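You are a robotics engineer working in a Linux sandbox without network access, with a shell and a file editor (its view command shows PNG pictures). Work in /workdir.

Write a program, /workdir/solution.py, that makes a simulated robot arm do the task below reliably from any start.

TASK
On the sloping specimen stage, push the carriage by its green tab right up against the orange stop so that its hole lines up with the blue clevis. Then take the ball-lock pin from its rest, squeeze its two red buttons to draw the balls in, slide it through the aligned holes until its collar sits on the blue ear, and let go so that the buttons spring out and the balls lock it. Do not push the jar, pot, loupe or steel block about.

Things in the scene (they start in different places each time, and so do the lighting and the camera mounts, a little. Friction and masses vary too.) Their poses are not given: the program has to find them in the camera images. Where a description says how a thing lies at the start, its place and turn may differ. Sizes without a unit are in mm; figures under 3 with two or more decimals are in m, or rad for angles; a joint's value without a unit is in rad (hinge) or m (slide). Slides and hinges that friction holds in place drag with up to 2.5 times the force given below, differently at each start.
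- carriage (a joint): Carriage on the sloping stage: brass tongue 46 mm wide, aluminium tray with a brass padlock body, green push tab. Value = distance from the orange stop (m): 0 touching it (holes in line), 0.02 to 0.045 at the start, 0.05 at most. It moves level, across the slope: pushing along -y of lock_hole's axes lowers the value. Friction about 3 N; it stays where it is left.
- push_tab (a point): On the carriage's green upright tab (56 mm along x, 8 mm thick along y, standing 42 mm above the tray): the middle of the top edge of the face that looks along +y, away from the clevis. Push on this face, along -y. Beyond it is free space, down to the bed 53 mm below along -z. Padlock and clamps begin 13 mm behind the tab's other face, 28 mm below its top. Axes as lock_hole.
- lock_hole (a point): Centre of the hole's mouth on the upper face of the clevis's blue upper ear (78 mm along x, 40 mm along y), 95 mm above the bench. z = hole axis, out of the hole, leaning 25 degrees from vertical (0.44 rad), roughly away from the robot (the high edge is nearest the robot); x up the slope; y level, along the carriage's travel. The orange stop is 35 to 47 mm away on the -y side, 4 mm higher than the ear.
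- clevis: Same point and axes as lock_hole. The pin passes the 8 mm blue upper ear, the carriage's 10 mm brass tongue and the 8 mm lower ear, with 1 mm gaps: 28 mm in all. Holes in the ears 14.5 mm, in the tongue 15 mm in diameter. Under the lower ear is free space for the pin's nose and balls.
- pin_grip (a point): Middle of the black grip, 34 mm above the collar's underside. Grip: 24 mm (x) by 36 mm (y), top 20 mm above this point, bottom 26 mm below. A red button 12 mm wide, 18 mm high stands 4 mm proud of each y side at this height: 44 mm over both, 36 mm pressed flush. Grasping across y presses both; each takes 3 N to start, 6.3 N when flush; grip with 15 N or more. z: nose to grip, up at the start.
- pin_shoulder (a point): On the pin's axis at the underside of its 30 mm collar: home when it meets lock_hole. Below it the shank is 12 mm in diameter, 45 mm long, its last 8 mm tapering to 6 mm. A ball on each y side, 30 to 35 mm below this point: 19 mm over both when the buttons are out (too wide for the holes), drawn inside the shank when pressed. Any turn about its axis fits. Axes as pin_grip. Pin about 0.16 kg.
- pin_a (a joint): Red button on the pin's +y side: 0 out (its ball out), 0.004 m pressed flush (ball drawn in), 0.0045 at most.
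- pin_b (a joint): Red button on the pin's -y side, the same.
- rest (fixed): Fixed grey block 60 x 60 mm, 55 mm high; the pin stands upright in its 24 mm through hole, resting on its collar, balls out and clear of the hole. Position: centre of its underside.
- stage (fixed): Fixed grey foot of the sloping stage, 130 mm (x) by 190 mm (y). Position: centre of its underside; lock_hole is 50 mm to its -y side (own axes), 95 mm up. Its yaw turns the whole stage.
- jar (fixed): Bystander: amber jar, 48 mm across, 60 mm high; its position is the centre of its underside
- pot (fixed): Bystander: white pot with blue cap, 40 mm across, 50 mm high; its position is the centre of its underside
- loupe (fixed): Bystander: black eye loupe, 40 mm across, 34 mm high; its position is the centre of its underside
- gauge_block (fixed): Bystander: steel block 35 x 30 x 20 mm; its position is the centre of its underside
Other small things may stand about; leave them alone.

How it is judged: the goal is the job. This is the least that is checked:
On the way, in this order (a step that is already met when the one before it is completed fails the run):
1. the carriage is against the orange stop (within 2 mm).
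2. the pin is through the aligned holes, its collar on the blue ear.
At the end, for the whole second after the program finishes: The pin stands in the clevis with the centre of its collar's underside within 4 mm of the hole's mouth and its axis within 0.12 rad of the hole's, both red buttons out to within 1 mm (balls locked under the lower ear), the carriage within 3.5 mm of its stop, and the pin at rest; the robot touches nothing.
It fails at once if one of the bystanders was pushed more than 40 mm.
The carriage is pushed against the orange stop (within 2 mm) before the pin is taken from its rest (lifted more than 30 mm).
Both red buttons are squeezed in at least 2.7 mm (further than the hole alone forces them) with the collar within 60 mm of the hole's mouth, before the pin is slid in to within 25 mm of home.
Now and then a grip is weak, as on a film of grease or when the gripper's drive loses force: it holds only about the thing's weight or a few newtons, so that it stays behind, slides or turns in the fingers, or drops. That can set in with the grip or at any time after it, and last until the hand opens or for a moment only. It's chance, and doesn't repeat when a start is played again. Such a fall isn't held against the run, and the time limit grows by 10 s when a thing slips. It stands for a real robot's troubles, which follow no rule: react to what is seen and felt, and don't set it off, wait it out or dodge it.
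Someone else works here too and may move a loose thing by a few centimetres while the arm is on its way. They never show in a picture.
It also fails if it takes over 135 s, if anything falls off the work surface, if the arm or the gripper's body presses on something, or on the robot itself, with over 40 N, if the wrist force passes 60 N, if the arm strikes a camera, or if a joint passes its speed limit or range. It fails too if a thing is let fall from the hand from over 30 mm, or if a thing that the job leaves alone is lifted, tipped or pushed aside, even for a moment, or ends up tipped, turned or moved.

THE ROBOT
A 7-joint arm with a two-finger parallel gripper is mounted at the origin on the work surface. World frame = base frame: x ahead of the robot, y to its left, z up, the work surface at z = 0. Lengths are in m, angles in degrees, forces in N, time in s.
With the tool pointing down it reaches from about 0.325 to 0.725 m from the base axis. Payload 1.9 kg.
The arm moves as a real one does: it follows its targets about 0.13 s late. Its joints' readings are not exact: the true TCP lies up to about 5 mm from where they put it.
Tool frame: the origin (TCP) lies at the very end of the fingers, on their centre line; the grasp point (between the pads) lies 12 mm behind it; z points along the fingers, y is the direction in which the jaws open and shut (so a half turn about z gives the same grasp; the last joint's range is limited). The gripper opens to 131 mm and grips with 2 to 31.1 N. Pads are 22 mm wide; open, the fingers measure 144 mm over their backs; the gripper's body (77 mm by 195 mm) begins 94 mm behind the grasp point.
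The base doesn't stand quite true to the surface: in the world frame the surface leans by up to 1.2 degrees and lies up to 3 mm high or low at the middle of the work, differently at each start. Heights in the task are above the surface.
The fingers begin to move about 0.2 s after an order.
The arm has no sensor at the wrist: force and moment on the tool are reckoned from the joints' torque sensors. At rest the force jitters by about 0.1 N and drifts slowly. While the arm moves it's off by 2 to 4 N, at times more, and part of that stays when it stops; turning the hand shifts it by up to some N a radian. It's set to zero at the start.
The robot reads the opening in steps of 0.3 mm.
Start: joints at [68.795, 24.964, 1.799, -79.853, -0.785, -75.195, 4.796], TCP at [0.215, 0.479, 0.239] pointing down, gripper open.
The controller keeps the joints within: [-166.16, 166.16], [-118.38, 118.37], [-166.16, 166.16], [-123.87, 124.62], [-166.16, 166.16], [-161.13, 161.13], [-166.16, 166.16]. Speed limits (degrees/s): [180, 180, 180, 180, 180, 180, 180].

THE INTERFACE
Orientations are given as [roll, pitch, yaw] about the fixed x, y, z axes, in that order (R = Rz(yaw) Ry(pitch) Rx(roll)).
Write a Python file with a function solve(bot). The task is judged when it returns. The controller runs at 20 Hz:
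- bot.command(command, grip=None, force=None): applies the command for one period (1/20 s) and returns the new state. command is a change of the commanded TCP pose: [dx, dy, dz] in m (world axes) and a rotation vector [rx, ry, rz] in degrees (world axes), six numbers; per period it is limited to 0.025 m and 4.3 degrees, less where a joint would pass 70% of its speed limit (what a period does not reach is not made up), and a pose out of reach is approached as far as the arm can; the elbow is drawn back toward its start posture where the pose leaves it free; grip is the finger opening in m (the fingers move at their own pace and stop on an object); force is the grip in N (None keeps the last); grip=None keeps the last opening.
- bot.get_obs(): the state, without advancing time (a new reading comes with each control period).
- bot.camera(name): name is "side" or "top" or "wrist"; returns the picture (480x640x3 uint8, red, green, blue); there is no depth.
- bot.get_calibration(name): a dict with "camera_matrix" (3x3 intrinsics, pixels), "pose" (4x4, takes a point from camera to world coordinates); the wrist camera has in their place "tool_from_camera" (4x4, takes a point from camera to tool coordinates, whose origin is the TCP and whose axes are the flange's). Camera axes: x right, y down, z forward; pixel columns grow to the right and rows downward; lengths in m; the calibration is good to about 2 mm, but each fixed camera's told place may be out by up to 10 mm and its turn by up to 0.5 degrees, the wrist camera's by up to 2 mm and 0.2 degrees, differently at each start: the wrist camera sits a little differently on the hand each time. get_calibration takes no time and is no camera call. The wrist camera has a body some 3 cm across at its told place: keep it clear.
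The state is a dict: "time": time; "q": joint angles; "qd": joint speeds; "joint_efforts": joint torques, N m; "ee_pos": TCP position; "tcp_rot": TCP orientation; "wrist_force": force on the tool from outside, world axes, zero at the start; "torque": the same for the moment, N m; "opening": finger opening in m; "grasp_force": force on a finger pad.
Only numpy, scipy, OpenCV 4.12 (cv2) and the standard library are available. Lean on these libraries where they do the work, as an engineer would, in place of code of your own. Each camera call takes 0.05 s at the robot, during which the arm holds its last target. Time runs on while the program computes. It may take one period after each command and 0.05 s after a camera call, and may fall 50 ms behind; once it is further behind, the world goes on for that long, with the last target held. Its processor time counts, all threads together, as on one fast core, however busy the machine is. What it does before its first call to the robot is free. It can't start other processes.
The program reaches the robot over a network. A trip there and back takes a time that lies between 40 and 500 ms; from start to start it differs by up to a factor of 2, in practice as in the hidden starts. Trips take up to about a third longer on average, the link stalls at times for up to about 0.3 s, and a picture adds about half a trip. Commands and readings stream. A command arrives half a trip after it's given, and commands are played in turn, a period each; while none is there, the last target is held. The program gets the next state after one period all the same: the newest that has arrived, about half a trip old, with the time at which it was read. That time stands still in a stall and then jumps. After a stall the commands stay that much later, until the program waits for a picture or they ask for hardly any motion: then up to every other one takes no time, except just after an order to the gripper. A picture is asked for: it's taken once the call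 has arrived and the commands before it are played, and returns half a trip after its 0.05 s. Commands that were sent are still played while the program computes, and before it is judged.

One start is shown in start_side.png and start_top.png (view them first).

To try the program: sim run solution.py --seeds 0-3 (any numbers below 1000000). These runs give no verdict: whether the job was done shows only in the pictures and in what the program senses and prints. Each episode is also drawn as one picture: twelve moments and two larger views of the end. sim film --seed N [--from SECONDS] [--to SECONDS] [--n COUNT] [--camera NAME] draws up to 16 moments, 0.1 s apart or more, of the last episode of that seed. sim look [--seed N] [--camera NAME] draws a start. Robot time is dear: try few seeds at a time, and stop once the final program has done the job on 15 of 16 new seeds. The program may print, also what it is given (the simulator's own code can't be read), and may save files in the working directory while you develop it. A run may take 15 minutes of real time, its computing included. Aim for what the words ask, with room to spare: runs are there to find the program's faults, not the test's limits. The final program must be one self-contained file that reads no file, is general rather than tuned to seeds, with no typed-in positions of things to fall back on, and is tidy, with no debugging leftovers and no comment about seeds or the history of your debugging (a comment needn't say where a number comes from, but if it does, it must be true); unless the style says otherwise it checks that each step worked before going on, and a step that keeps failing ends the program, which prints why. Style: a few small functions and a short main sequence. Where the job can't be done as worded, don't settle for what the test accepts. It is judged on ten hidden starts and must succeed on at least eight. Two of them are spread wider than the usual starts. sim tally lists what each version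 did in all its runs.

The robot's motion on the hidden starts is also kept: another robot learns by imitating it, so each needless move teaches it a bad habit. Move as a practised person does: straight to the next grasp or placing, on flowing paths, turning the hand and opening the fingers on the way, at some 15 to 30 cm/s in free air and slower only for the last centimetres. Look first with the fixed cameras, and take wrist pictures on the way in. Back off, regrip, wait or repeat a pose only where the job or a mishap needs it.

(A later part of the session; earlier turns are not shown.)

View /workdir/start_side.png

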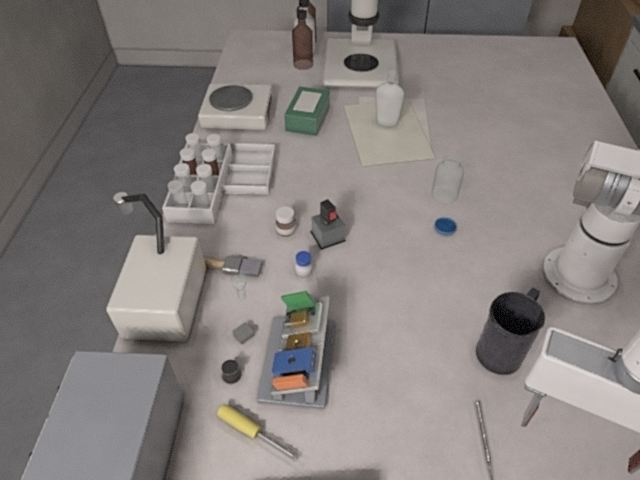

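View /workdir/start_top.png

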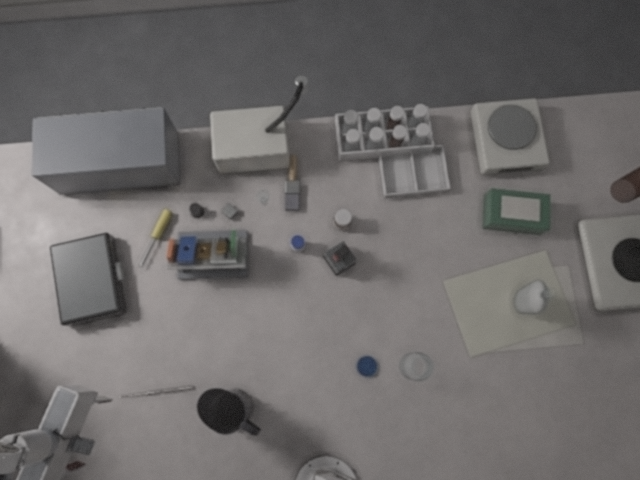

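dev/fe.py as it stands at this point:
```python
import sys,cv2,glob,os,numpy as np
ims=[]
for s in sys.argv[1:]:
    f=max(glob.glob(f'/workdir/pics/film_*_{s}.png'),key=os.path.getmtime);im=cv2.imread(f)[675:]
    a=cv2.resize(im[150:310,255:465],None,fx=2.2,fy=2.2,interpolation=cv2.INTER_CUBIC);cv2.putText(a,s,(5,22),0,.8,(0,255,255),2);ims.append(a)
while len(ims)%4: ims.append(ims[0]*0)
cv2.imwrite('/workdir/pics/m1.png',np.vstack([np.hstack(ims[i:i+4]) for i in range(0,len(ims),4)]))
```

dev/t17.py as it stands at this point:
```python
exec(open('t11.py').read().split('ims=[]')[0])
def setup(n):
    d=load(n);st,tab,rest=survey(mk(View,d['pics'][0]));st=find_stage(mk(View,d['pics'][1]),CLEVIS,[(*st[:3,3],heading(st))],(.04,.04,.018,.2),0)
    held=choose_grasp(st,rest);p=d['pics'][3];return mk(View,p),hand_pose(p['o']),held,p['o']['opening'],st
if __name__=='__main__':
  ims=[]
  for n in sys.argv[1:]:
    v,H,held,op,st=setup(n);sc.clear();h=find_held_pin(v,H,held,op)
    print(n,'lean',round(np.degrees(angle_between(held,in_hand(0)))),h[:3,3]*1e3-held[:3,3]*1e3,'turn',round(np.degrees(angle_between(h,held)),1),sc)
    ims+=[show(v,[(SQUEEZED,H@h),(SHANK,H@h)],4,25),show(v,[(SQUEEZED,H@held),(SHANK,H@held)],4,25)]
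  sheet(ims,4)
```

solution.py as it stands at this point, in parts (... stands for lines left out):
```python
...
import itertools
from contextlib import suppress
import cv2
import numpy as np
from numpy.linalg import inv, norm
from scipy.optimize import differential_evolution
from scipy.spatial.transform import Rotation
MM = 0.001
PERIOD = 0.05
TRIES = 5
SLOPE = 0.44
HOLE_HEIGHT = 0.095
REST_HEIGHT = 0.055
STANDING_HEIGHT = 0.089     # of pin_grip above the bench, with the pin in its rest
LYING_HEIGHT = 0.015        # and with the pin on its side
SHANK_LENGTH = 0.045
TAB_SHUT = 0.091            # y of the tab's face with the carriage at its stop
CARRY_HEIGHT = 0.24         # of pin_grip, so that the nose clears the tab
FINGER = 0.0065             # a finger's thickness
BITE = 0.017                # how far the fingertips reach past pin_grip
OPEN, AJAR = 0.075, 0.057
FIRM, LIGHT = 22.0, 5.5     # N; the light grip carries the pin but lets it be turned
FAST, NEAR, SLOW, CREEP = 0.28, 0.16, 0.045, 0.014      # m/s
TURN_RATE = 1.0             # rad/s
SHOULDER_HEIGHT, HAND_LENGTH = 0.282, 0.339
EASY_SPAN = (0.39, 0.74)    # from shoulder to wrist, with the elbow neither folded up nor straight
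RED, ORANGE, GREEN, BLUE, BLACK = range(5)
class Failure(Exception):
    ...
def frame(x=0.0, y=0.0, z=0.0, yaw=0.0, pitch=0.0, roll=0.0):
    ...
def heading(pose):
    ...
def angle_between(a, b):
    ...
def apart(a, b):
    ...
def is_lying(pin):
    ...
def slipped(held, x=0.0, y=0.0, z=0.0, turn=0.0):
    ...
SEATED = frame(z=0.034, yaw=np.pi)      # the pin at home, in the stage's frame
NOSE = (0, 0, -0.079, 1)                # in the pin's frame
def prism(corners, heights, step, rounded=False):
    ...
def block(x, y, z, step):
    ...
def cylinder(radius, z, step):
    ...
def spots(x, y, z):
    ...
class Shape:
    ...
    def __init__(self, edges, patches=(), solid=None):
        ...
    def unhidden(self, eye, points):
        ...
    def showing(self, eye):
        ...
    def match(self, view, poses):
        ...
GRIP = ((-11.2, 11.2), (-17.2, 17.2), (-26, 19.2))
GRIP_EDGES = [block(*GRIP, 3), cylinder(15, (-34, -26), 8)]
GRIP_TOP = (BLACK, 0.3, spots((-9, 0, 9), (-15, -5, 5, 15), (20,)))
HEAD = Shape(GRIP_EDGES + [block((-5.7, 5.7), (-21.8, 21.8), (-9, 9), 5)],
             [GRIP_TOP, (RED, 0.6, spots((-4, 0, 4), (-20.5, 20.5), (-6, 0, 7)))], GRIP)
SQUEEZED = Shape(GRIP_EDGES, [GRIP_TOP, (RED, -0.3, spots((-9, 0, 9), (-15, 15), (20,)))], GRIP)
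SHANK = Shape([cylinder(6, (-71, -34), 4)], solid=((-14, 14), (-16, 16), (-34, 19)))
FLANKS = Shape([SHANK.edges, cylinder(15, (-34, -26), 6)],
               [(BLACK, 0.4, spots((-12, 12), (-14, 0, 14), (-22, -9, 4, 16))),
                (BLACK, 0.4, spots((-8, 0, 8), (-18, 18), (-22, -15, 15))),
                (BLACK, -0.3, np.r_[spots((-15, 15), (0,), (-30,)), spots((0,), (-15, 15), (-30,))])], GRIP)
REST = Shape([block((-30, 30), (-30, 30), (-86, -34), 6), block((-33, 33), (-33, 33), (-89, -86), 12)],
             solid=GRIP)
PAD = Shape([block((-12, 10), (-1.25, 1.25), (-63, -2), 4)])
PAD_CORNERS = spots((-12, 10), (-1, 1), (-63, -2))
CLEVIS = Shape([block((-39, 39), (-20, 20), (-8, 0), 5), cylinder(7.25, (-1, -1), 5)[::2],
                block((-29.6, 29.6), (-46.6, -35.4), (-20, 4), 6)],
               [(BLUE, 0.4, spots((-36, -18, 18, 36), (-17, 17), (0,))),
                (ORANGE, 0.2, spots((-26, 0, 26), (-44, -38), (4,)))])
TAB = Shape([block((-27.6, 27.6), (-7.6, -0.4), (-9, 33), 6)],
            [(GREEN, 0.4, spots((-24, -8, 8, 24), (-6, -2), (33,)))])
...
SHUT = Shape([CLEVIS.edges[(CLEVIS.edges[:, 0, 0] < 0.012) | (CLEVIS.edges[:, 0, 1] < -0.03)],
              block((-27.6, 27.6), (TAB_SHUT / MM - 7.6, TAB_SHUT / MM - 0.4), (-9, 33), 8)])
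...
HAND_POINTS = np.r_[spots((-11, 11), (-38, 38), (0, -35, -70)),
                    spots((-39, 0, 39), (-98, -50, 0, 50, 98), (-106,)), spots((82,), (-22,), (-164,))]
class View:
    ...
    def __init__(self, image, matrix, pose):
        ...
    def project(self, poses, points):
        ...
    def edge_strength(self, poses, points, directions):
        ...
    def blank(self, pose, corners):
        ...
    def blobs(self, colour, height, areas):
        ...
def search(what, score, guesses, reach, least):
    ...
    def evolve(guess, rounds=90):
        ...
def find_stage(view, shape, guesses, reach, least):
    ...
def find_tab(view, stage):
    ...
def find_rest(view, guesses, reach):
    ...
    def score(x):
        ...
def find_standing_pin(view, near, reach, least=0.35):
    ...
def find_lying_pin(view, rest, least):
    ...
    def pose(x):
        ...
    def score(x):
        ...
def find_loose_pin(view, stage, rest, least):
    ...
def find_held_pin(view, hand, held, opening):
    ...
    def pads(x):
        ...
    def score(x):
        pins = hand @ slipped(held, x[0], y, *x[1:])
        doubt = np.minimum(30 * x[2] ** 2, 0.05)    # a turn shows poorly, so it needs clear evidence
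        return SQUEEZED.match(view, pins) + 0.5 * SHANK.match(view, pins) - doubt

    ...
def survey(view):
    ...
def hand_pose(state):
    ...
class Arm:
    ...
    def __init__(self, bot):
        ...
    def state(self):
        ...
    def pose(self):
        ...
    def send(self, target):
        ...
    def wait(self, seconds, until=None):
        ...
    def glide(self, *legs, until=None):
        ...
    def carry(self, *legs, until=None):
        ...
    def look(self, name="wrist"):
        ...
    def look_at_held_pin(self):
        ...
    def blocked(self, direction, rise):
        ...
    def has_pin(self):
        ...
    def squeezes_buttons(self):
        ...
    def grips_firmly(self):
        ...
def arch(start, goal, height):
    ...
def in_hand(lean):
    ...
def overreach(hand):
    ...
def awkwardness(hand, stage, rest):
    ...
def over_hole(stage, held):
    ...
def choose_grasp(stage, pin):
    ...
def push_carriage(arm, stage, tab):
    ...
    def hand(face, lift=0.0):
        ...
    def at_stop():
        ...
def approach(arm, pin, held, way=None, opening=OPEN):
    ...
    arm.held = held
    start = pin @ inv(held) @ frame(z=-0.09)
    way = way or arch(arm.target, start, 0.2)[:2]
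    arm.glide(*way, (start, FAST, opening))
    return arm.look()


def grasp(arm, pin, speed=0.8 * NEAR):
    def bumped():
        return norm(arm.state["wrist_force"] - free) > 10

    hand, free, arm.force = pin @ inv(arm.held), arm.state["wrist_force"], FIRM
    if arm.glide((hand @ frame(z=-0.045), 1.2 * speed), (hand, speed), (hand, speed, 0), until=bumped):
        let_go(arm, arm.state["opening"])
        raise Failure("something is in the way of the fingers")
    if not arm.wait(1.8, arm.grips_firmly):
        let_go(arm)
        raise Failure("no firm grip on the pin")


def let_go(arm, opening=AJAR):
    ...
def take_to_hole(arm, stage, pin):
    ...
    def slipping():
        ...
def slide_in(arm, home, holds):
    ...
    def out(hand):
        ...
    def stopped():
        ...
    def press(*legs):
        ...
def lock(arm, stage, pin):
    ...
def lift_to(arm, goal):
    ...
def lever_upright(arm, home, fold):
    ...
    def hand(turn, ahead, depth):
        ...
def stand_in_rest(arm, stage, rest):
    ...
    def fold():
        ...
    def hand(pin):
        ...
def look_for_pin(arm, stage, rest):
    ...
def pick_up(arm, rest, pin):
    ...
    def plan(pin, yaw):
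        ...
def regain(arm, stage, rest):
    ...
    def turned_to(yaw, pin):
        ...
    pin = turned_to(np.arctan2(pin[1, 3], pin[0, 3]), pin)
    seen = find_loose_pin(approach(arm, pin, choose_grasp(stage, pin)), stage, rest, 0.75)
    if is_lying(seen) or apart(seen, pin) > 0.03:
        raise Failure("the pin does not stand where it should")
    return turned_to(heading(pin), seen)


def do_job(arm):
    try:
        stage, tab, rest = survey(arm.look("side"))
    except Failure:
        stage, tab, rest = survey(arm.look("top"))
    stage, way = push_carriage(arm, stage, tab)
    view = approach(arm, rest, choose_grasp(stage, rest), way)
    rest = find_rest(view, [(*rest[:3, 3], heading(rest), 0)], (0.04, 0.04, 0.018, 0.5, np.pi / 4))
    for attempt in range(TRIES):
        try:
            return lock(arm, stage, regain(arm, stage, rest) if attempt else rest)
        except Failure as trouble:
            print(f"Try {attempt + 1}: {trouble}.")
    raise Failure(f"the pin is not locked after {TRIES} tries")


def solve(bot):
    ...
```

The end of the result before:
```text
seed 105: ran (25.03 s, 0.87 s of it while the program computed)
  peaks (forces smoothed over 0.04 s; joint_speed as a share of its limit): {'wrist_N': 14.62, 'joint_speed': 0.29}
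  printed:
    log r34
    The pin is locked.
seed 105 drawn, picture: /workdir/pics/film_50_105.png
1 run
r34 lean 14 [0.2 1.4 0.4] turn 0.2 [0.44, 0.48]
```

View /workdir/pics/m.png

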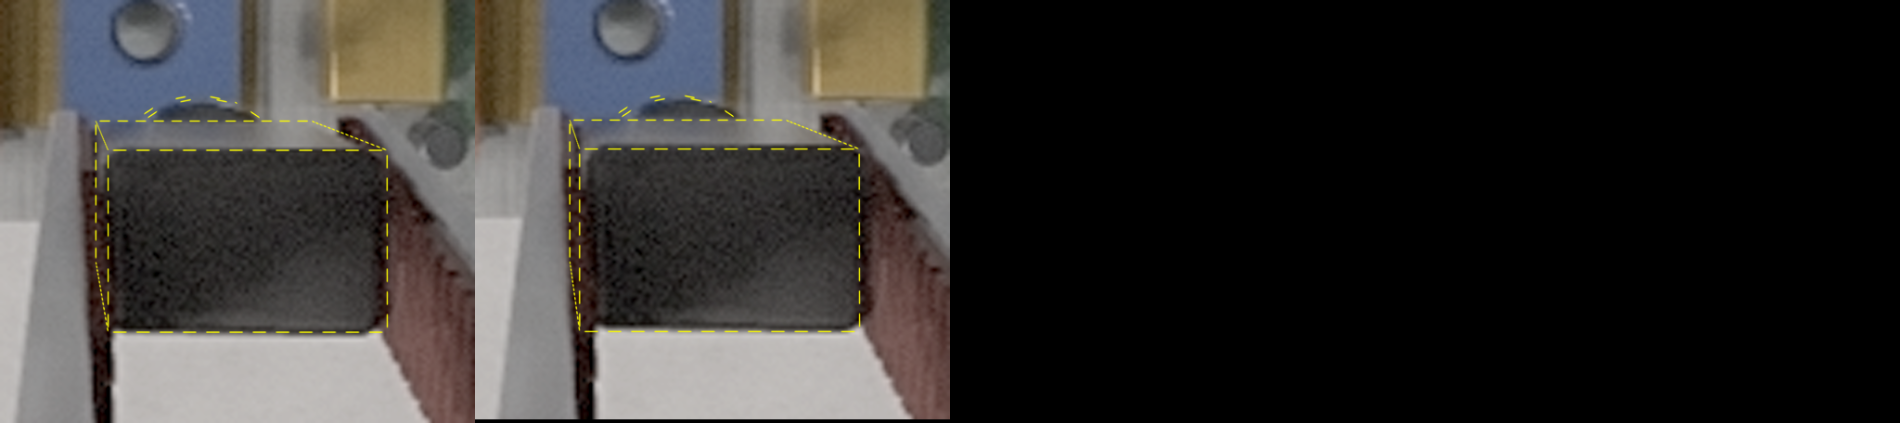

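```bash
cd /workdir/dev; ls ../pics/film_*_105.png; cat > t18.py <<'E'
exec(open('t17.py').read().split("if __name__")[0])
import pickle,os
if not os.path.exists('H.pkl'):
    D={}
    for k in (2,3,4,6,7,8,9,10,12,13,14,15,16,17,18,30,31,34):
        try:
            v,H,held,op,st=setup(f'r{k}');d=load(f'r{k}')
            D[k]=(d['pics'][3],H,op,d['pics'][2]['o'])
        except Exception as e: print(k,e)
    pickle.dump(D,open('H.pkl','wb'))
D=pickle.load(open('H.pkl','rb'))
for k,(p,H,op,o2) in D.items():
    lean=abs(np.radians(o2['tcp_rot'][1]));held=in_hand(lean);v=mk(View,p)
    h=find_held_pin(v,H,held,op);y=h[1,3]-held[1,3]
    def score(x):
        pins=H@slipped(held,x[0],y,*x[1:]);return SQUEEZED.match(v,pins)+.5*SHANK.match(v,pins)
    out=[]
    for g,r in (((0,0,0),(.003,.003,.02)),((0,0,.37),(.015,.028,.22)),((0,0,-.37),(.015,.028,.22)),((0,.022,0),(.015,.006,.05))):
        x=search('',score,[g],r,-1);out.append(f'{sc[-1]:.2f}({x[0]*1e3:.0f},{x[1]*1e3:.0f},{x[2]:.2f})')
    print(k,round(np.degrees(lean)),(h-held)[:3,3]*1e3,round(angle_between(h,held),2),*out)
E
python3 t18.py
```

```text
../pics/film_49_105.png
../pics/film_50_105.png
2 0 [ 0.6 -0.3  0.7] 0.01 0.50(1,0,-0.02) 0.41(5,6,0.21) 0.47(-9,5,-0.43) 0.42(-8,27,0.01)
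3 12 [-1.6  0.3  2.3] 0.0 0.56(-2,2,0.00) 0.46(-4,11,0.15) 0.53(-7,4,-0.22) 0.43(-9,16,0.04)
4 0 [-0.2  0.3  0.2] 0.01 0.51(-0,0,-0.02) 0.44(3,-2,0.15) 0.47(-5,4,-0.18) 0.40(-9,16,-0.02)
6 3 [-2.5  1.  -2.1] 0.01 0.50(-2,-2,-0.02) 0.43(-6,7,0.17) 0.44(-12,4,-0.31) 0.41(-9,16,-0.01)
7 0 [-1.3 -0.9  2.4] 0.0 0.51(-1,2,-0.01) 0.44(1,3,0.31) 0.47(-7,7,-0.19) 0.40(-9,16,-0.05)
8 0 [-2.5  0.6  4.1] 0.01 0.53(-2,3,-0.00) 0.41(-3,8,0.15) 0.47(-8,10,-0.17) 0.42(-10,27,0.04)
9 24 [ 0.7 -1.6 -0.3] 0.01 0.49(1,-0,0.02) 0.43(3,0,0.15) 0.43(-2,-2,-0.15) 0.41(-7,17,0.03)
Traceback (most recent call last):
  File "/workdir/dev/t18.py", line 14, in <module>
    h=find_held_pin(v,H,held,op);y=h[1,3]-held[1,3]
  File "/workdir/solution.py", line 316, in find_held_pin
    x = search("pin in the hand", score, [(0, 0, 0)], (0.015, 0.028, 0.6), 0.25)
  File "/workdir/solution.py", line 242, in search
    raise Failure(f"cannot see the {what}")
solution.Failure: cannot see the pin in the hand
```

```bash
cd /workdir/dev; sed -i 's/^for k,(p,H,op,o2) in D.items():/D.pop(10)\nfor k,(p,H,op,o2) in D.items():/' t18.py; python3 t18.py | tail -10
```

View /workdir/pics/film_49_105.png

```text
12 11 [-0.6 -0.5  3. ] 0.01 0.54(-1,3,-0.01) 0.42(-1,9,0.15) 0.51(-5,5,-0.21) 0.42(-6,19,0.02)
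13 10 [ 0.  -2.5 -1.1] 0.0 0.53(0,-1,-0.00) 0.43(-1,5,0.15) 0.51(-5,-1,-0.24) 0.44(-9,26,0.01)
14 0 [-1.9  0.2  2.9] 0.01 0.54(-2,3,0.02) 0.44(-11,22,0.17) 0.48(-8,9,-0.16) 0.46(-6,16,0.03)
15 10 [-1.4 -1.1  0.7] 0.0 0.51(-1,1,-0.00) 0.42(-3,8,0.15) 0.52(-6,1,-0.24) 0.44(-9,24,0.03)
16 0 [-2.5 -0.   2.8] 0.0 0.54(-2,3,-0.00) 0.42(-5,10,0.15) 0.46(-8,9,-0.16) 0.41(-9,21,0.03)
17 4 [ 2.8 -0.  -7.1] 0.02 0.49(1,-3,-0.00) 0.41(5,-5,0.30) 0.47(-2,-3,-0.17) 0.40(-5,18,0.02)
18 20 [ 0.7  0.3 -2.4] 0.0 0.46(1,-2,-0.00) 0.42(1,4,0.24) 0.45(-13,26,-0.25) 0.40(-11,20,0.03)
30 0 [-1.3  1.  -0.2] 0.0 0.53(-1,-0,-0.01) 0.42(1,-0,0.16) 0.44(-7,6,-0.15) 0.39(-8,18,0.02)
31 0 [ 3.7 -1.2  5.6] 0.0 0.26(3,3,-0.00) 0.48(3,11,0.15) 0.47(-2,11,-0.15) 0.41(-4,20,0.02)
34 14 [0.1 1.4 0.5] 0.0 0.48(-0,1,-0.00) 0.42(3,6,0.23) 0.49(-4,1,-0.17) 0.44(-5,17,0.01)
```

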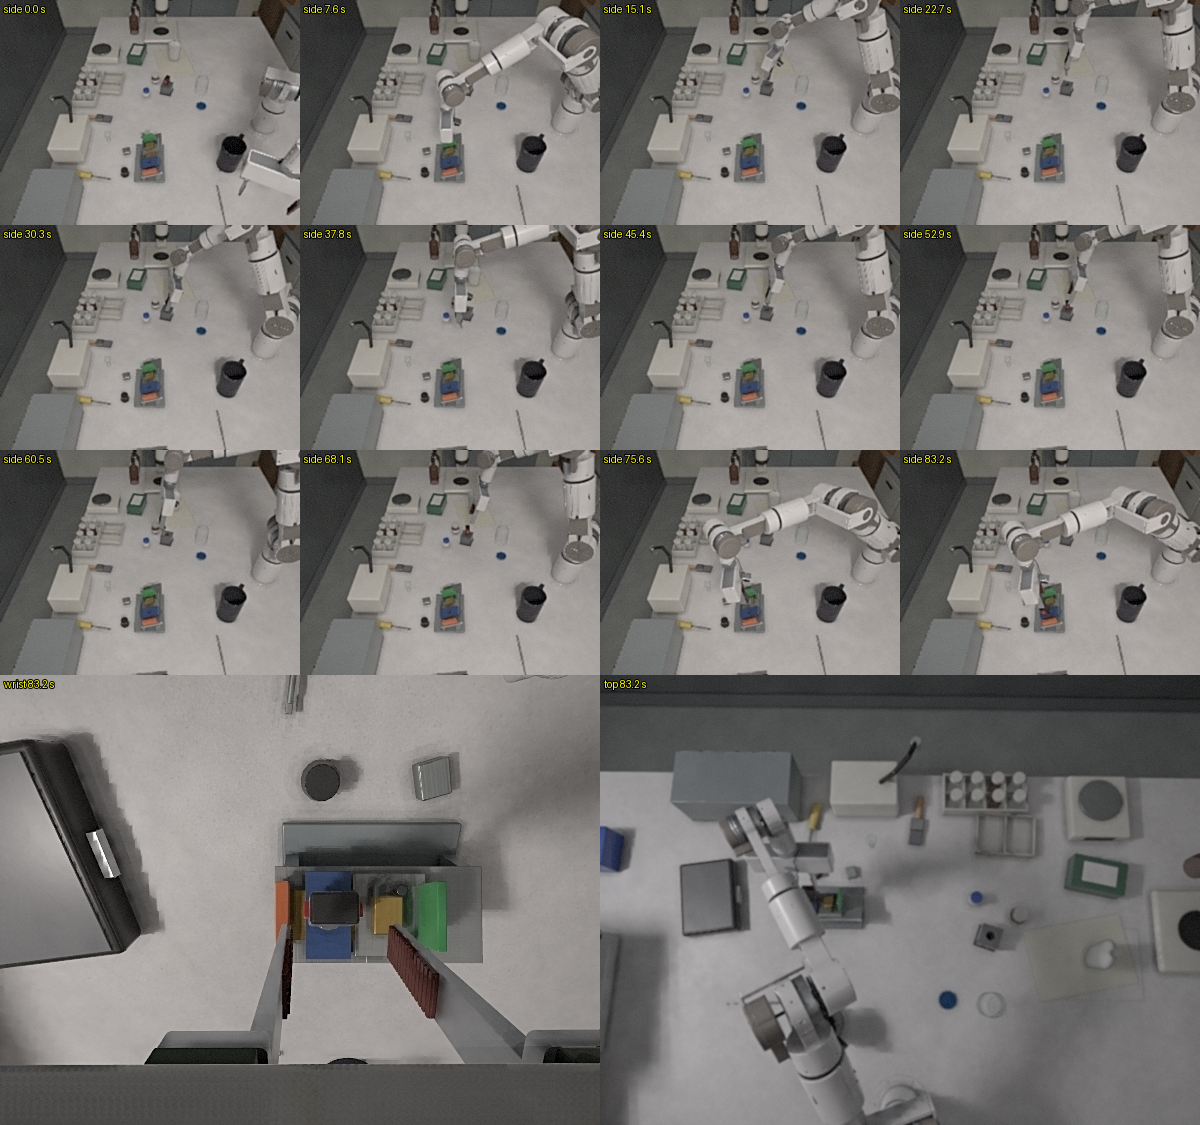

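```bash
cd /workdir/dev; cat > t19.py <<'E'
exec(open('t17.py').read().split("if __name__")[0])
import pickle
D=pickle.load(open('H.pkl','rb'));D.pop(10)
R=np.random.default_rng(0)
def rnd(*a,**k):
    k['rng']=int(R.integers(1e6));return de(*a,**k)
S.differential_evolution=rnd
for k,(p,H,op,o2) in D.items():
    lean=abs(np.radians(o2['tcp_rot'][1]));held=in_hand(lean);v=mk(View,p);o=[];t=time.time()
    for i in range(12):
        h=find_held_pin(v,H,held,op);o.append([*(h-held)[[0,2],3]*1e3,angle_between(h,held)])
    o=np.array(o);print(k,round(np.degrees(lean)),'false',((o[:,2]>.15)|(o[:,1]>16)).sum(),np.median(o,0)[:2],np.ptp(o,axis=0),round((time.time()-t)/12,2))
E
python3 t19.py
```

```text
2 0 false 0 [0.6 0.7] [0.1 0.2 0. ] 0.12
3 12 false 0 [-1.6  2.2] [0.1 0.3 0. ] 0.12
4 0 false 0 [-0.2  0.3] [0.1 0.2 0. ] 0.14
6 3 false 0 [-2.  -3.2] [2.3 4.2 0. ] 0.13
7 0 false 0 [-1.3  2.5] [0.2 0.3 0. ] 0.12
8 0 false 0 [-2.6  4.1] [0.2 0.4 0. ] 0.13
9 24 false 0 [ 0.7 -0.2] [0.1 0.2 0. ] 0.12
12 11 false 0 [-0.6  2.9] [0.1 0.3 0. ] 0.13
13 10 false 0 [-0. -1.] [0.2 0.5 0. ] 0.13
14 0 false 0 [-1.8  2.8] [0.1 0.3 0. ] 0.12
15 10 false 0 [-1.4  0.7] [0.2 0.3 0. ] 0.11
16 0 false 0 [-2.5  2.8] [0.1 0.4 0. ] 0.11
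17 4 false 0 [ 2.9 -7.1] [1.4 3.  0. ] 0.13
18 20 false 0 [ 0.7 -2.5] [0.3 0.6 0. ] 0.11
30 0 false 0 [-1.3 -0.4] [0.1 0.2 0. ] 0.1
31 0 false 0 [3.6 5.4] [0.2 0.4 0. ] 0.09
34 14 false 1 [0.  0.6] [14.  26.1  0. ] 0.13
```

```bash
cd /workdir && python3 - <<'E'
s=open('solution.py').read()
s=s.replace('''        doubt = np.minimum(30 * x[2] ** 2, 0.05)    # a turn shows poorly, so it needs clear evidence
''','''        doubt = np.minimum(300 * x[1] ** 2 + 30 * x[2] ** 2, 0.07)      # a slip shows poorly and needs clear evidence
''')
s=s.replace('''    x = search("pin in the hand", score, [(0, 0, 0)], (0.015, 0.028, 0.6), 0.25)
    return slipped(held, x[0], y, *x[1:])
''','''    fits = np.array([search("pin in the hand", score, [(0, 0, 0)], reach, least)
                     for reach, least in (((0.007, 0.008, 0), -np.inf), ((0.015, 0.028, 0.6), 0.22))])
    x = fits[score(fits.T).argmax()]
    return slipped(held, x[0], y, *x[1:])
''')
open('solution.py','w').write(s)
E
cd dev; python3 t19.py; cat > t20.py <<'E'
exec(open('t17.py').read().split("if __name__")[0])
import pickle
D=pickle.load(open('H.pkl','rb'));D.pop(10)
np.set_printoptions(precision=0)
# feed a wrong expectation: equivalent to a real slip of the opposite sign
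for dz,tr in ((.008,0),(.014,0),(.022,0),(0,.3),(0,-.3)):
  o=[]
  for k,(p,H,op,o2) in D.items():
    lean=abs(np.radians(o2['tcp_rot'][1]));v=mk(View,p);true=find_held_pin(v,H,in_hand(lean),op)
    h=find_held_pin(v,H,slipped(true,z=-dz,turn=-tr),op);o.append(((np.linalg.inv(true)@h@NOSE)[0])*1e3)
  print(dz,tr,'nose error across axis',np.array(o))
E
python3 t20.py
```

```text
2 0 false 0 [0.6 0.7] [0.1 0.3 0. ] 0.16
3 12 false 0 [-1.5  2.2] [0.2 0.2 0. ] 0.16
4 0 false 0 [-0.2  0.2] [0.1 0.2 0. ] 0.17
6 3 false 0 [-2.1 -2.9] [2.2 4.  0. ] 0.16
7 0 false 0 [-1.3  2.5] [0.1 0.2 0. ] 0.17
8 0 false 0 [-2.5  4. ] [0.1 0.3 0. ] 0.17
9 24 false 0 [ 0.7 -0.3] [0.2 0.4 0. ] 0.15
12 11 false 0 [-0.5  2.8] [0.1 0.2 0. ] 0.18
13 10 false 0 [-0. -1.] [0.1 0.2 0. ] 0.16
14 0 false 0 [-1.8  2.8] [0.1 0.2 0. ] 0.16
15 10 false 0 [-1.4  0.8] [0.1 0.2 0. ] 0.15
16 0 false 0 [-2.5  2.8] [0.1 0.3 0. ] 0.15
17 4 false 0 [ 1.5 -4.1] [0.2 0.3 0. ] 0.14
18 20 false 0 [ 0.7 -2.4] [0.2 0.4 0. ] 0.14
30 0 false 0 [-1.3 -0.3] [0.1 0.3 0. ] 0.14
31 0 false 0 [3.7 5.1] [0.2 0.5 0. ] 0.13
34 14 false 0 [0.1 0.5] [0.3 0.5 0. ] 0.18
0.008 0 nose error across axis [-1.  0. -0. -0. -0.  0. -0. -0. -0.  0.  0. -0. -0. -0. -0.  0. -0.]
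0.014 0 nose error across axis [ -1.   0.  -0.  -0.  -1.   0.  -0.  -0.  -0.   0.  -0.  -0.  -1.  -0.  -0.   0. -16.]
0.022 0 nose error across axis [ -2.   0.   1.  -1.  -0.   0.   3.  -0.  -0.   1.  -0.  -0.  -1.  -5.  -0.   0. -17.]
0 0.3 nose error across axis [ -1. -29.  -1. -32.  -1.   0.   2.  -0. -28.   1. -28.  -0.  -1.  -5.  -0.   2. -29.]
0 -0.3 nose error across axis [ -1.   0.  -1.  -1.  26.   0.   3.  -0.   0.   1.  -0.  -0.  -1.  -5.  -0.  -0. -16.]
```

```bash
cd /workdir && python3 - <<'E'
s=open('solution.py').read()
s=s.replace('''    fits = np.array([search("pin in the hand", score, [(0, 0, 0)], reach, least)
                     for reach, least in (((0.007, 0.008, 0), -np.inf), ((0.015, 0.028, 0.6), 0.22))])
    x = fits[score(fits.T).argmax()]
''','''    kept = search("pin in the hand", score, [(0, 0, 0)], (0.007, 0.008, 0), -1)
    moved = search("pin in the hand", score, [(0, 0, 0)], (0.015, 0.028, 0.6), 0.22)
    x = max(kept, moved, key=lambda x: score(x[:, None])[0])
''')
a=s.index("def do_job");b=s.index("def solve")
s=s[:a]+'''# ---------------------------------------------------------------- main sequence

def do_job(arm):
    try:
        stage, tab, rest = survey(arm.look("side"))
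    except Failure:
        stage, tab, rest = survey(arm.look("top"))
    stage, way = push_carriage(arm, stage, tab)
    view = approach(arm, rest, choose_grasp(stage, rest), way)
    for attempt in range(1, TRIES + 1):
        try:
            if attempt == 1:
                pin = rest = find_rest(view, [(*rest[:3, 3], heading(rest), 0)], (0.04, 0.04, 0.018, 0.5, np.pi / 4))
            else:
                pin = regain(arm, stage, rest)
            return lock(arm, stage, pin)
        except Failure as trouble:
            print(f"Try {attempt}: {trouble}.")
    raise Failure(f"the pin is not locked after {TRIES} tries")


'''+s[b:]
s=s.replace('''def grasp(arm, pin, speed=0.8 * NEAR):
''','''def grasp(arm, pin, speed=0.8 * NEAR):
    """Move in and close the fingers; back off if they meet something or find no firm hold."""
''')
open('solution.py','w').write(s)
E
awk 'length>120{print FILENAME": "FNR}' solution.py; python3 -m pyflakes solution.py 2>&1 | head -3; grep -n "#" solution.py | grep -v -- "-----"; (cd dev; python3 t17.py r34 r18); cp solution.py dev/v6.py; sim run solution.py --seeds 110-115 | grep -v drawn; python3 dev/fe.py 110 111 112 113 114 115
```

View /workdir/pics/m1.png

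```text
22:STANDING_HEIGHT = 0.089     # of pin_grip above the bench, with the pin in its rest
23:LYING_HEIGHT = 0.015        # and with the pin on its side
25:TAB_SHUT = 0.091            # y of the tab's face with the carriage at its stop
26:CARRY_HEIGHT = 0.24         # of pin_grip, so that the nose clears the tab
28:FINGER = 0.0065             # a finger's thickness
29:BITE = 0.017                # how far the fingertips reach past pin_grip
31:FIRM, LIGHT = 22.0, 5.5     # N; the light grip carries the pin but lets it be turned
32:FAST, NEAR, SLOW, CREEP = 0.28, 0.16, 0.045, 0.014      # m/s
33:TURN_RATE = 1.0             # rad/s
35:EASY_SPAN = (0.39, 0.74)    # from shoulder to wrist, with the elbow neither folded up nor straight
77:SEATED = frame(z=0.034, yaw=np.pi)      # the pin at home, in the stage's frame
78:NOSE = (0, 0, -0.079, 1)                # in the pin's frame
150:# Bevelled parts are drawn a little under size, where their edges show.
172:# The stage with its carriage shut, less the ear's high end, which the held pin hides.
175:# Points on the fingers, the underside of the gripper's body and the wrist camera.
199:        blue = 1.5 * blue - 0.55    # the stage's grey is faintly blue
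274:        share = (x[2] - eye[2]) / (height - eye[2])     # a raised pin stays on its line of sight
312:        doubt = np.minimum(300 * x[1] ** 2 + 30 * x[2] ** 2, 0.07)      # a slip shows poorly and needs clear evidence
342:        self.grip, self.force = None, FIRM      # the opening and grip force that are ordered
343:        self.held = None                        # the pin's pose in the hand, as planned or as last seen
401:        if self.grip:       # the open hand's pads are as red as the buttons
490:    for beyond in (0.012, 0.019, 0.026):    # the wrist yields about 1 mm per N
618:        if not fold():      # seen side-on, the pin's pose shows less well than it did on the bench
652:    arm.held = arm.held @ frame(yaw=(roll + np.pi / 4) % (np.pi / 2) - np.pi / 4)     # the pads square it up
r34 lean 14 [0.1 1.4 0.5] turn 0.1 [0.44, 0.48, 0.48]
r18 lean 19 [ 0.6  0.3 -2.3] turn 0.1 [0.51, 0.46, 0.46]
seed 110: ran (24.02 s, 0.97 s of it while the program computed)
  peaks (forces smoothed over 0.04 s; joint_speed as a share of its limit): {'wrist_N': 13.9, 'joint_speed': 0.29}
  printed:
    The pin is locked.
seed 111: ran (21.86 s, 1.03 s of it while the program computed)
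  peaks (forces smoothed over 0.04 s; joint_speed as a share of its limit): {'wrist_N': 11.91, 'joint_speed': 0.19}
  printed:
    The pin is locked.
seed 112: ran (23.91 s, 1.02 s of it while the program computed)
  peaks (forces smoothed over 0.04 s; joint_speed as a share of its limit): {'wrist_N': 14.36, 'joint_speed': 0.34}
  printed:
    The pin is locked.
seed 113: ran (20.17 s, 0.95 s of it while the program computed)
  peaks (forces smoothed over 0.04 s; joint_speed as a share of its limit): {'wrist_N': 17.54, 'joint_speed': 0.21}
  printed:
    The pin is locked.
seed 114: ran (21.51 s, 0.92 s of it while the program computed)
  peaks (forces smoothed over 0.04 s; joint_speed as a share of its limit): {'wrist_N': 17.45, 'joint_speed': 0.4}
  printed:
    The pin is locked.
seed 115: ran (21.61 s, 0.97 s of it while the program computed)
  peaks (forces smoothed over 0.04 s; joint_speed as a share of its limit): {'wrist_N': 16.94, 'joint_speed': 0.41}
  printed:
    The pin is locked.
6 run
```

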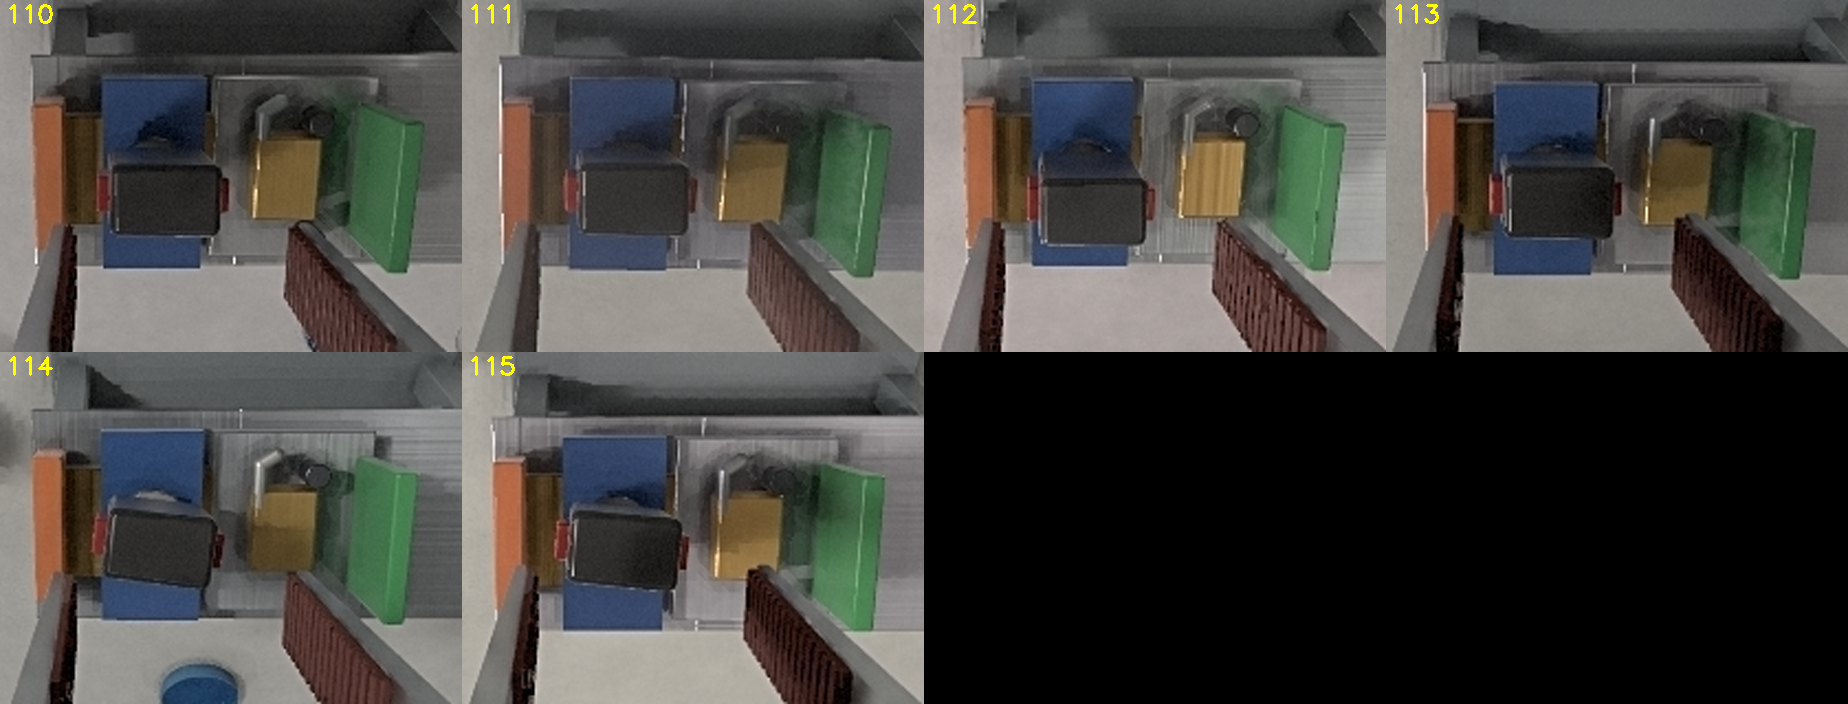

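```bash
cd /workdir && sim run solution.py --seeds 116-120 | grep -v drawn; python3 dev/fe.py 116 117 118 119 120
```

View /workdir/pics/m1.png

```text
seed 116: ran (21.34 s, 1.05 s of it while the program computed)
  peaks (forces smoothed over 0.04 s; joint_speed as a share of its limit): {'wrist_N': 16.33, 'joint_speed': 0.28}
  printed:
    The pin is locked.
seed 117: ran (23.83 s, 0.98 s of it while the program computed)
  peaks (forces smoothed over 0.04 s; joint_speed as a share of its limit): {'wrist_N': 13.18, 'joint_speed': 0.21}
  printed:
    The pin is locked.
seed 118: ran (24.92 s, 0.96 s of it while the program computed)
  peaks (forces smoothed over 0.04 s; joint_speed as a share of its limit): {'wrist_N': 24.6, 'joint_speed': 0.25}
  printed:
    The pin is locked.
seed 119: ran (22.52 s, 1.12 s of it while the program computed)
  peaks (forces smoothed over 0.04 s; joint_speed as a share of its limit): {'wrist_N': 15.96, 'joint_speed': 0.38}
  printed:
    The pin is locked.
seed 120: ran (20.38 s, 0.93 s of it while the program computed)
  peaks (forces smoothed over 0.04 s; joint_speed as a share of its limit): {'wrist_N': 15.03, 'joint_speed': 0.34}
  printed:
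    The pin is locked.
5 run
```

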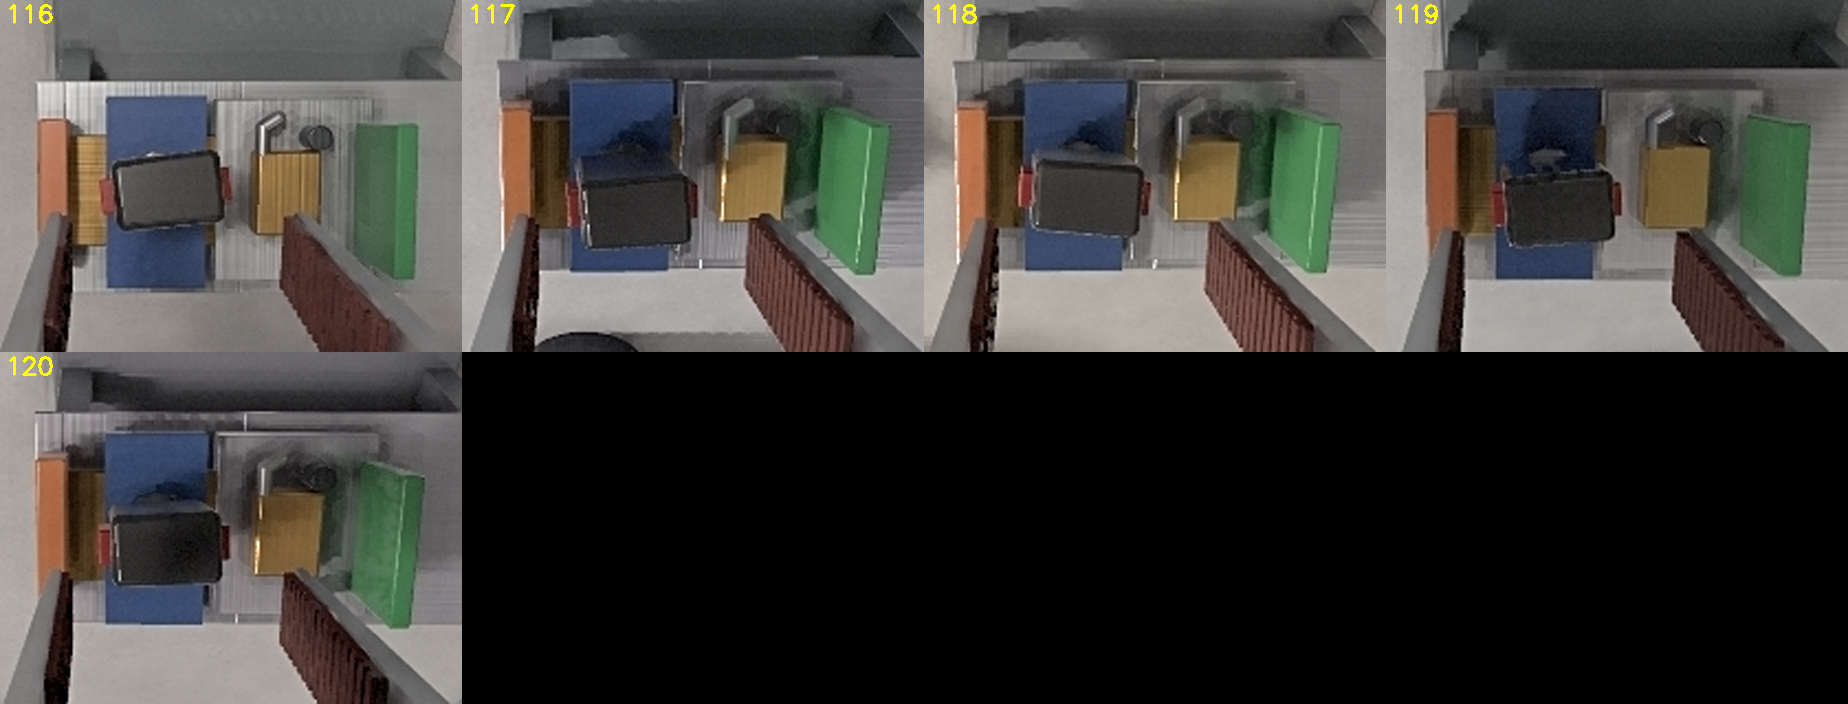

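```bash
cd /workdir && sim run solution.py --seeds 121-125 | grep -v drawn; python3 dev/fe.py 121 122 123 124 125; sim tally; cmp solution.py dev/v6.py && wc -l solution.py
```

View /workdir/pics/m1.png

```text
seed 121: ran (22.4 s, 0.92 s of it while the program computed)
  peaks (forces smoothed over 0.04 s; joint_speed as a share of its limit): {'wrist_N': 11.11, 'joint_speed': 0.47}
  printed:
    The pin is locked.
seed 122: ran (41.17 s, 2.63 s of it while the program computed)
  peaks (forces smoothed over 0.04 s; joint_speed as a share of its limit): {'wrist_N': 23.18, 'joint_speed': 0.5}
  printed:
    Try 1: the pin does not go in.
    The pin is locked.
seed 123: ran (22.88 s, 0.97 s of it while the program computed)
  peaks (forces smoothed over 0.04 s; joint_speed as a share of its limit): {'wrist_N': 17.94, 'joint_speed': 0.3}
  printed:
    The pin is locked.
seed 124: ran (23.76 s, 0.88 s of it while the program computed)
  peaks (forces smoothed over 0.04 s; joint_speed as a share of its limit): {'wrist_N': 13.17, 'joint_speed': 0.48}
  printed:
    The pin is locked.
seed 125: ran (24.79 s, 0.87 s of it while the program computed)
  peaks (forces smoothed over 0.04 s; joint_speed as a share of its limit): {'wrist_N': 21.57, 'joint_speed': 0.29}
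  printed:
    The pin is locked.
5 run
versions 1-12: 30 runs
version 13, dev/run.py: 1 runs, on seeds 12; peak wrist force 13 N, highest fall 92 mm, largest shift of a thing to be left alone 0 mm
version 14, dev/run.py: 1 runs, on seeds 24; peak wrist force 17 N, highest fall 8 mm, largest shift of a thing to be left alone 0 mm
version 15, dev/run.py: 1 runs, on seeds 25; peak wrist force 17 N, highest fall 3 mm, largest shift of a thing to be left alone 0 mm
version 16, dev/run.py: 1 runs, on seeds 22; peak wrist force 19 N, highest fall 143 mm, largest shift of a thing to be left alone 0 mm
version 17, dev/run.py: 1 runs, on seeds 26; peak wrist force 14 N, highest fall 76 mm, largest shift of a thing to be left alone 0 mm
version 18, dev/run.py: 1 runs, on seeds 27; peak wrist force 37 N, highest fall 40 mm, largest shift of a thing to be left alone 0 mm
version 19, dev/run.py: 1 runs, on seeds 28; peak wrist force 21 N, highest fall 0 mm, largest shift of a thing to be left alone 0 mm
version 20, dev/run.py: 1 runs, on seeds 29; peak wrist force 37 N, highest fall 120 mm, largest shift of a thing to be left alone 0 mm
version 21, dev/run.py: 1 runs, on seeds 29; peak wrist force 14 N, highest fall 131 mm, largest shift of a thing to be left alone 0 mm
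version 22, solution.py: 10 runs, on seeds 100-109; peak wrist force 21 N, highest fall 0 mm, largest shift of a thing to be left alone 0 mm
version 23, dev/run.py: 1 runs, on seeds 105; peak wrist force 15 N, highest fall 0 mm, largest shift of a thing to be left alone 0 mm
version 24, solution.py as it stands: 16 runs, on seeds 110-125; peak wrist force 25 N, highest fall 0 mm, largest shift of a thing to be left alone 0 mm
700 solution.py
```

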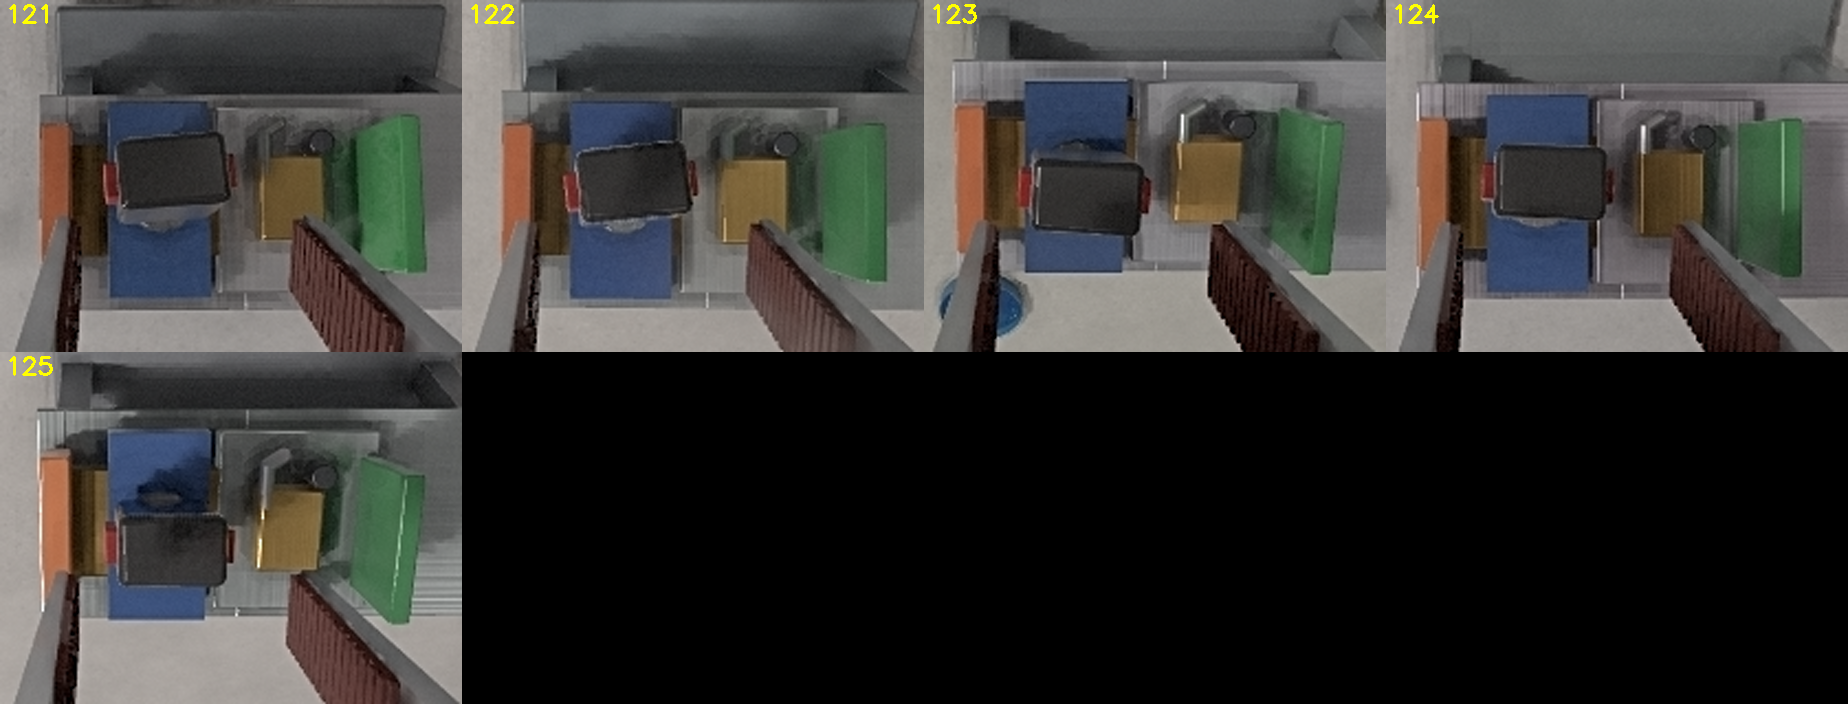

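```bash
cd /workdir && sim film --seed 122 --from 14.5 --to 21 --n 12 --camera wrist
```

```text
picture: /workdir/pics/part_3_122.png
```

View /workdir/pics/part_3_122.png

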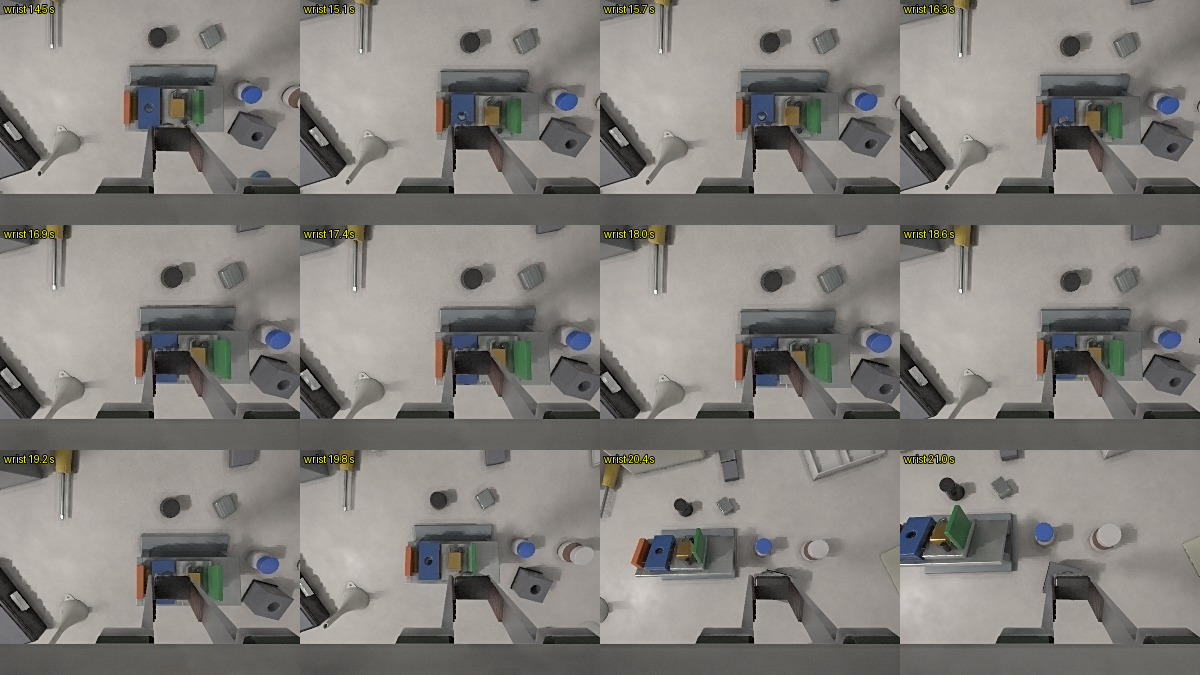

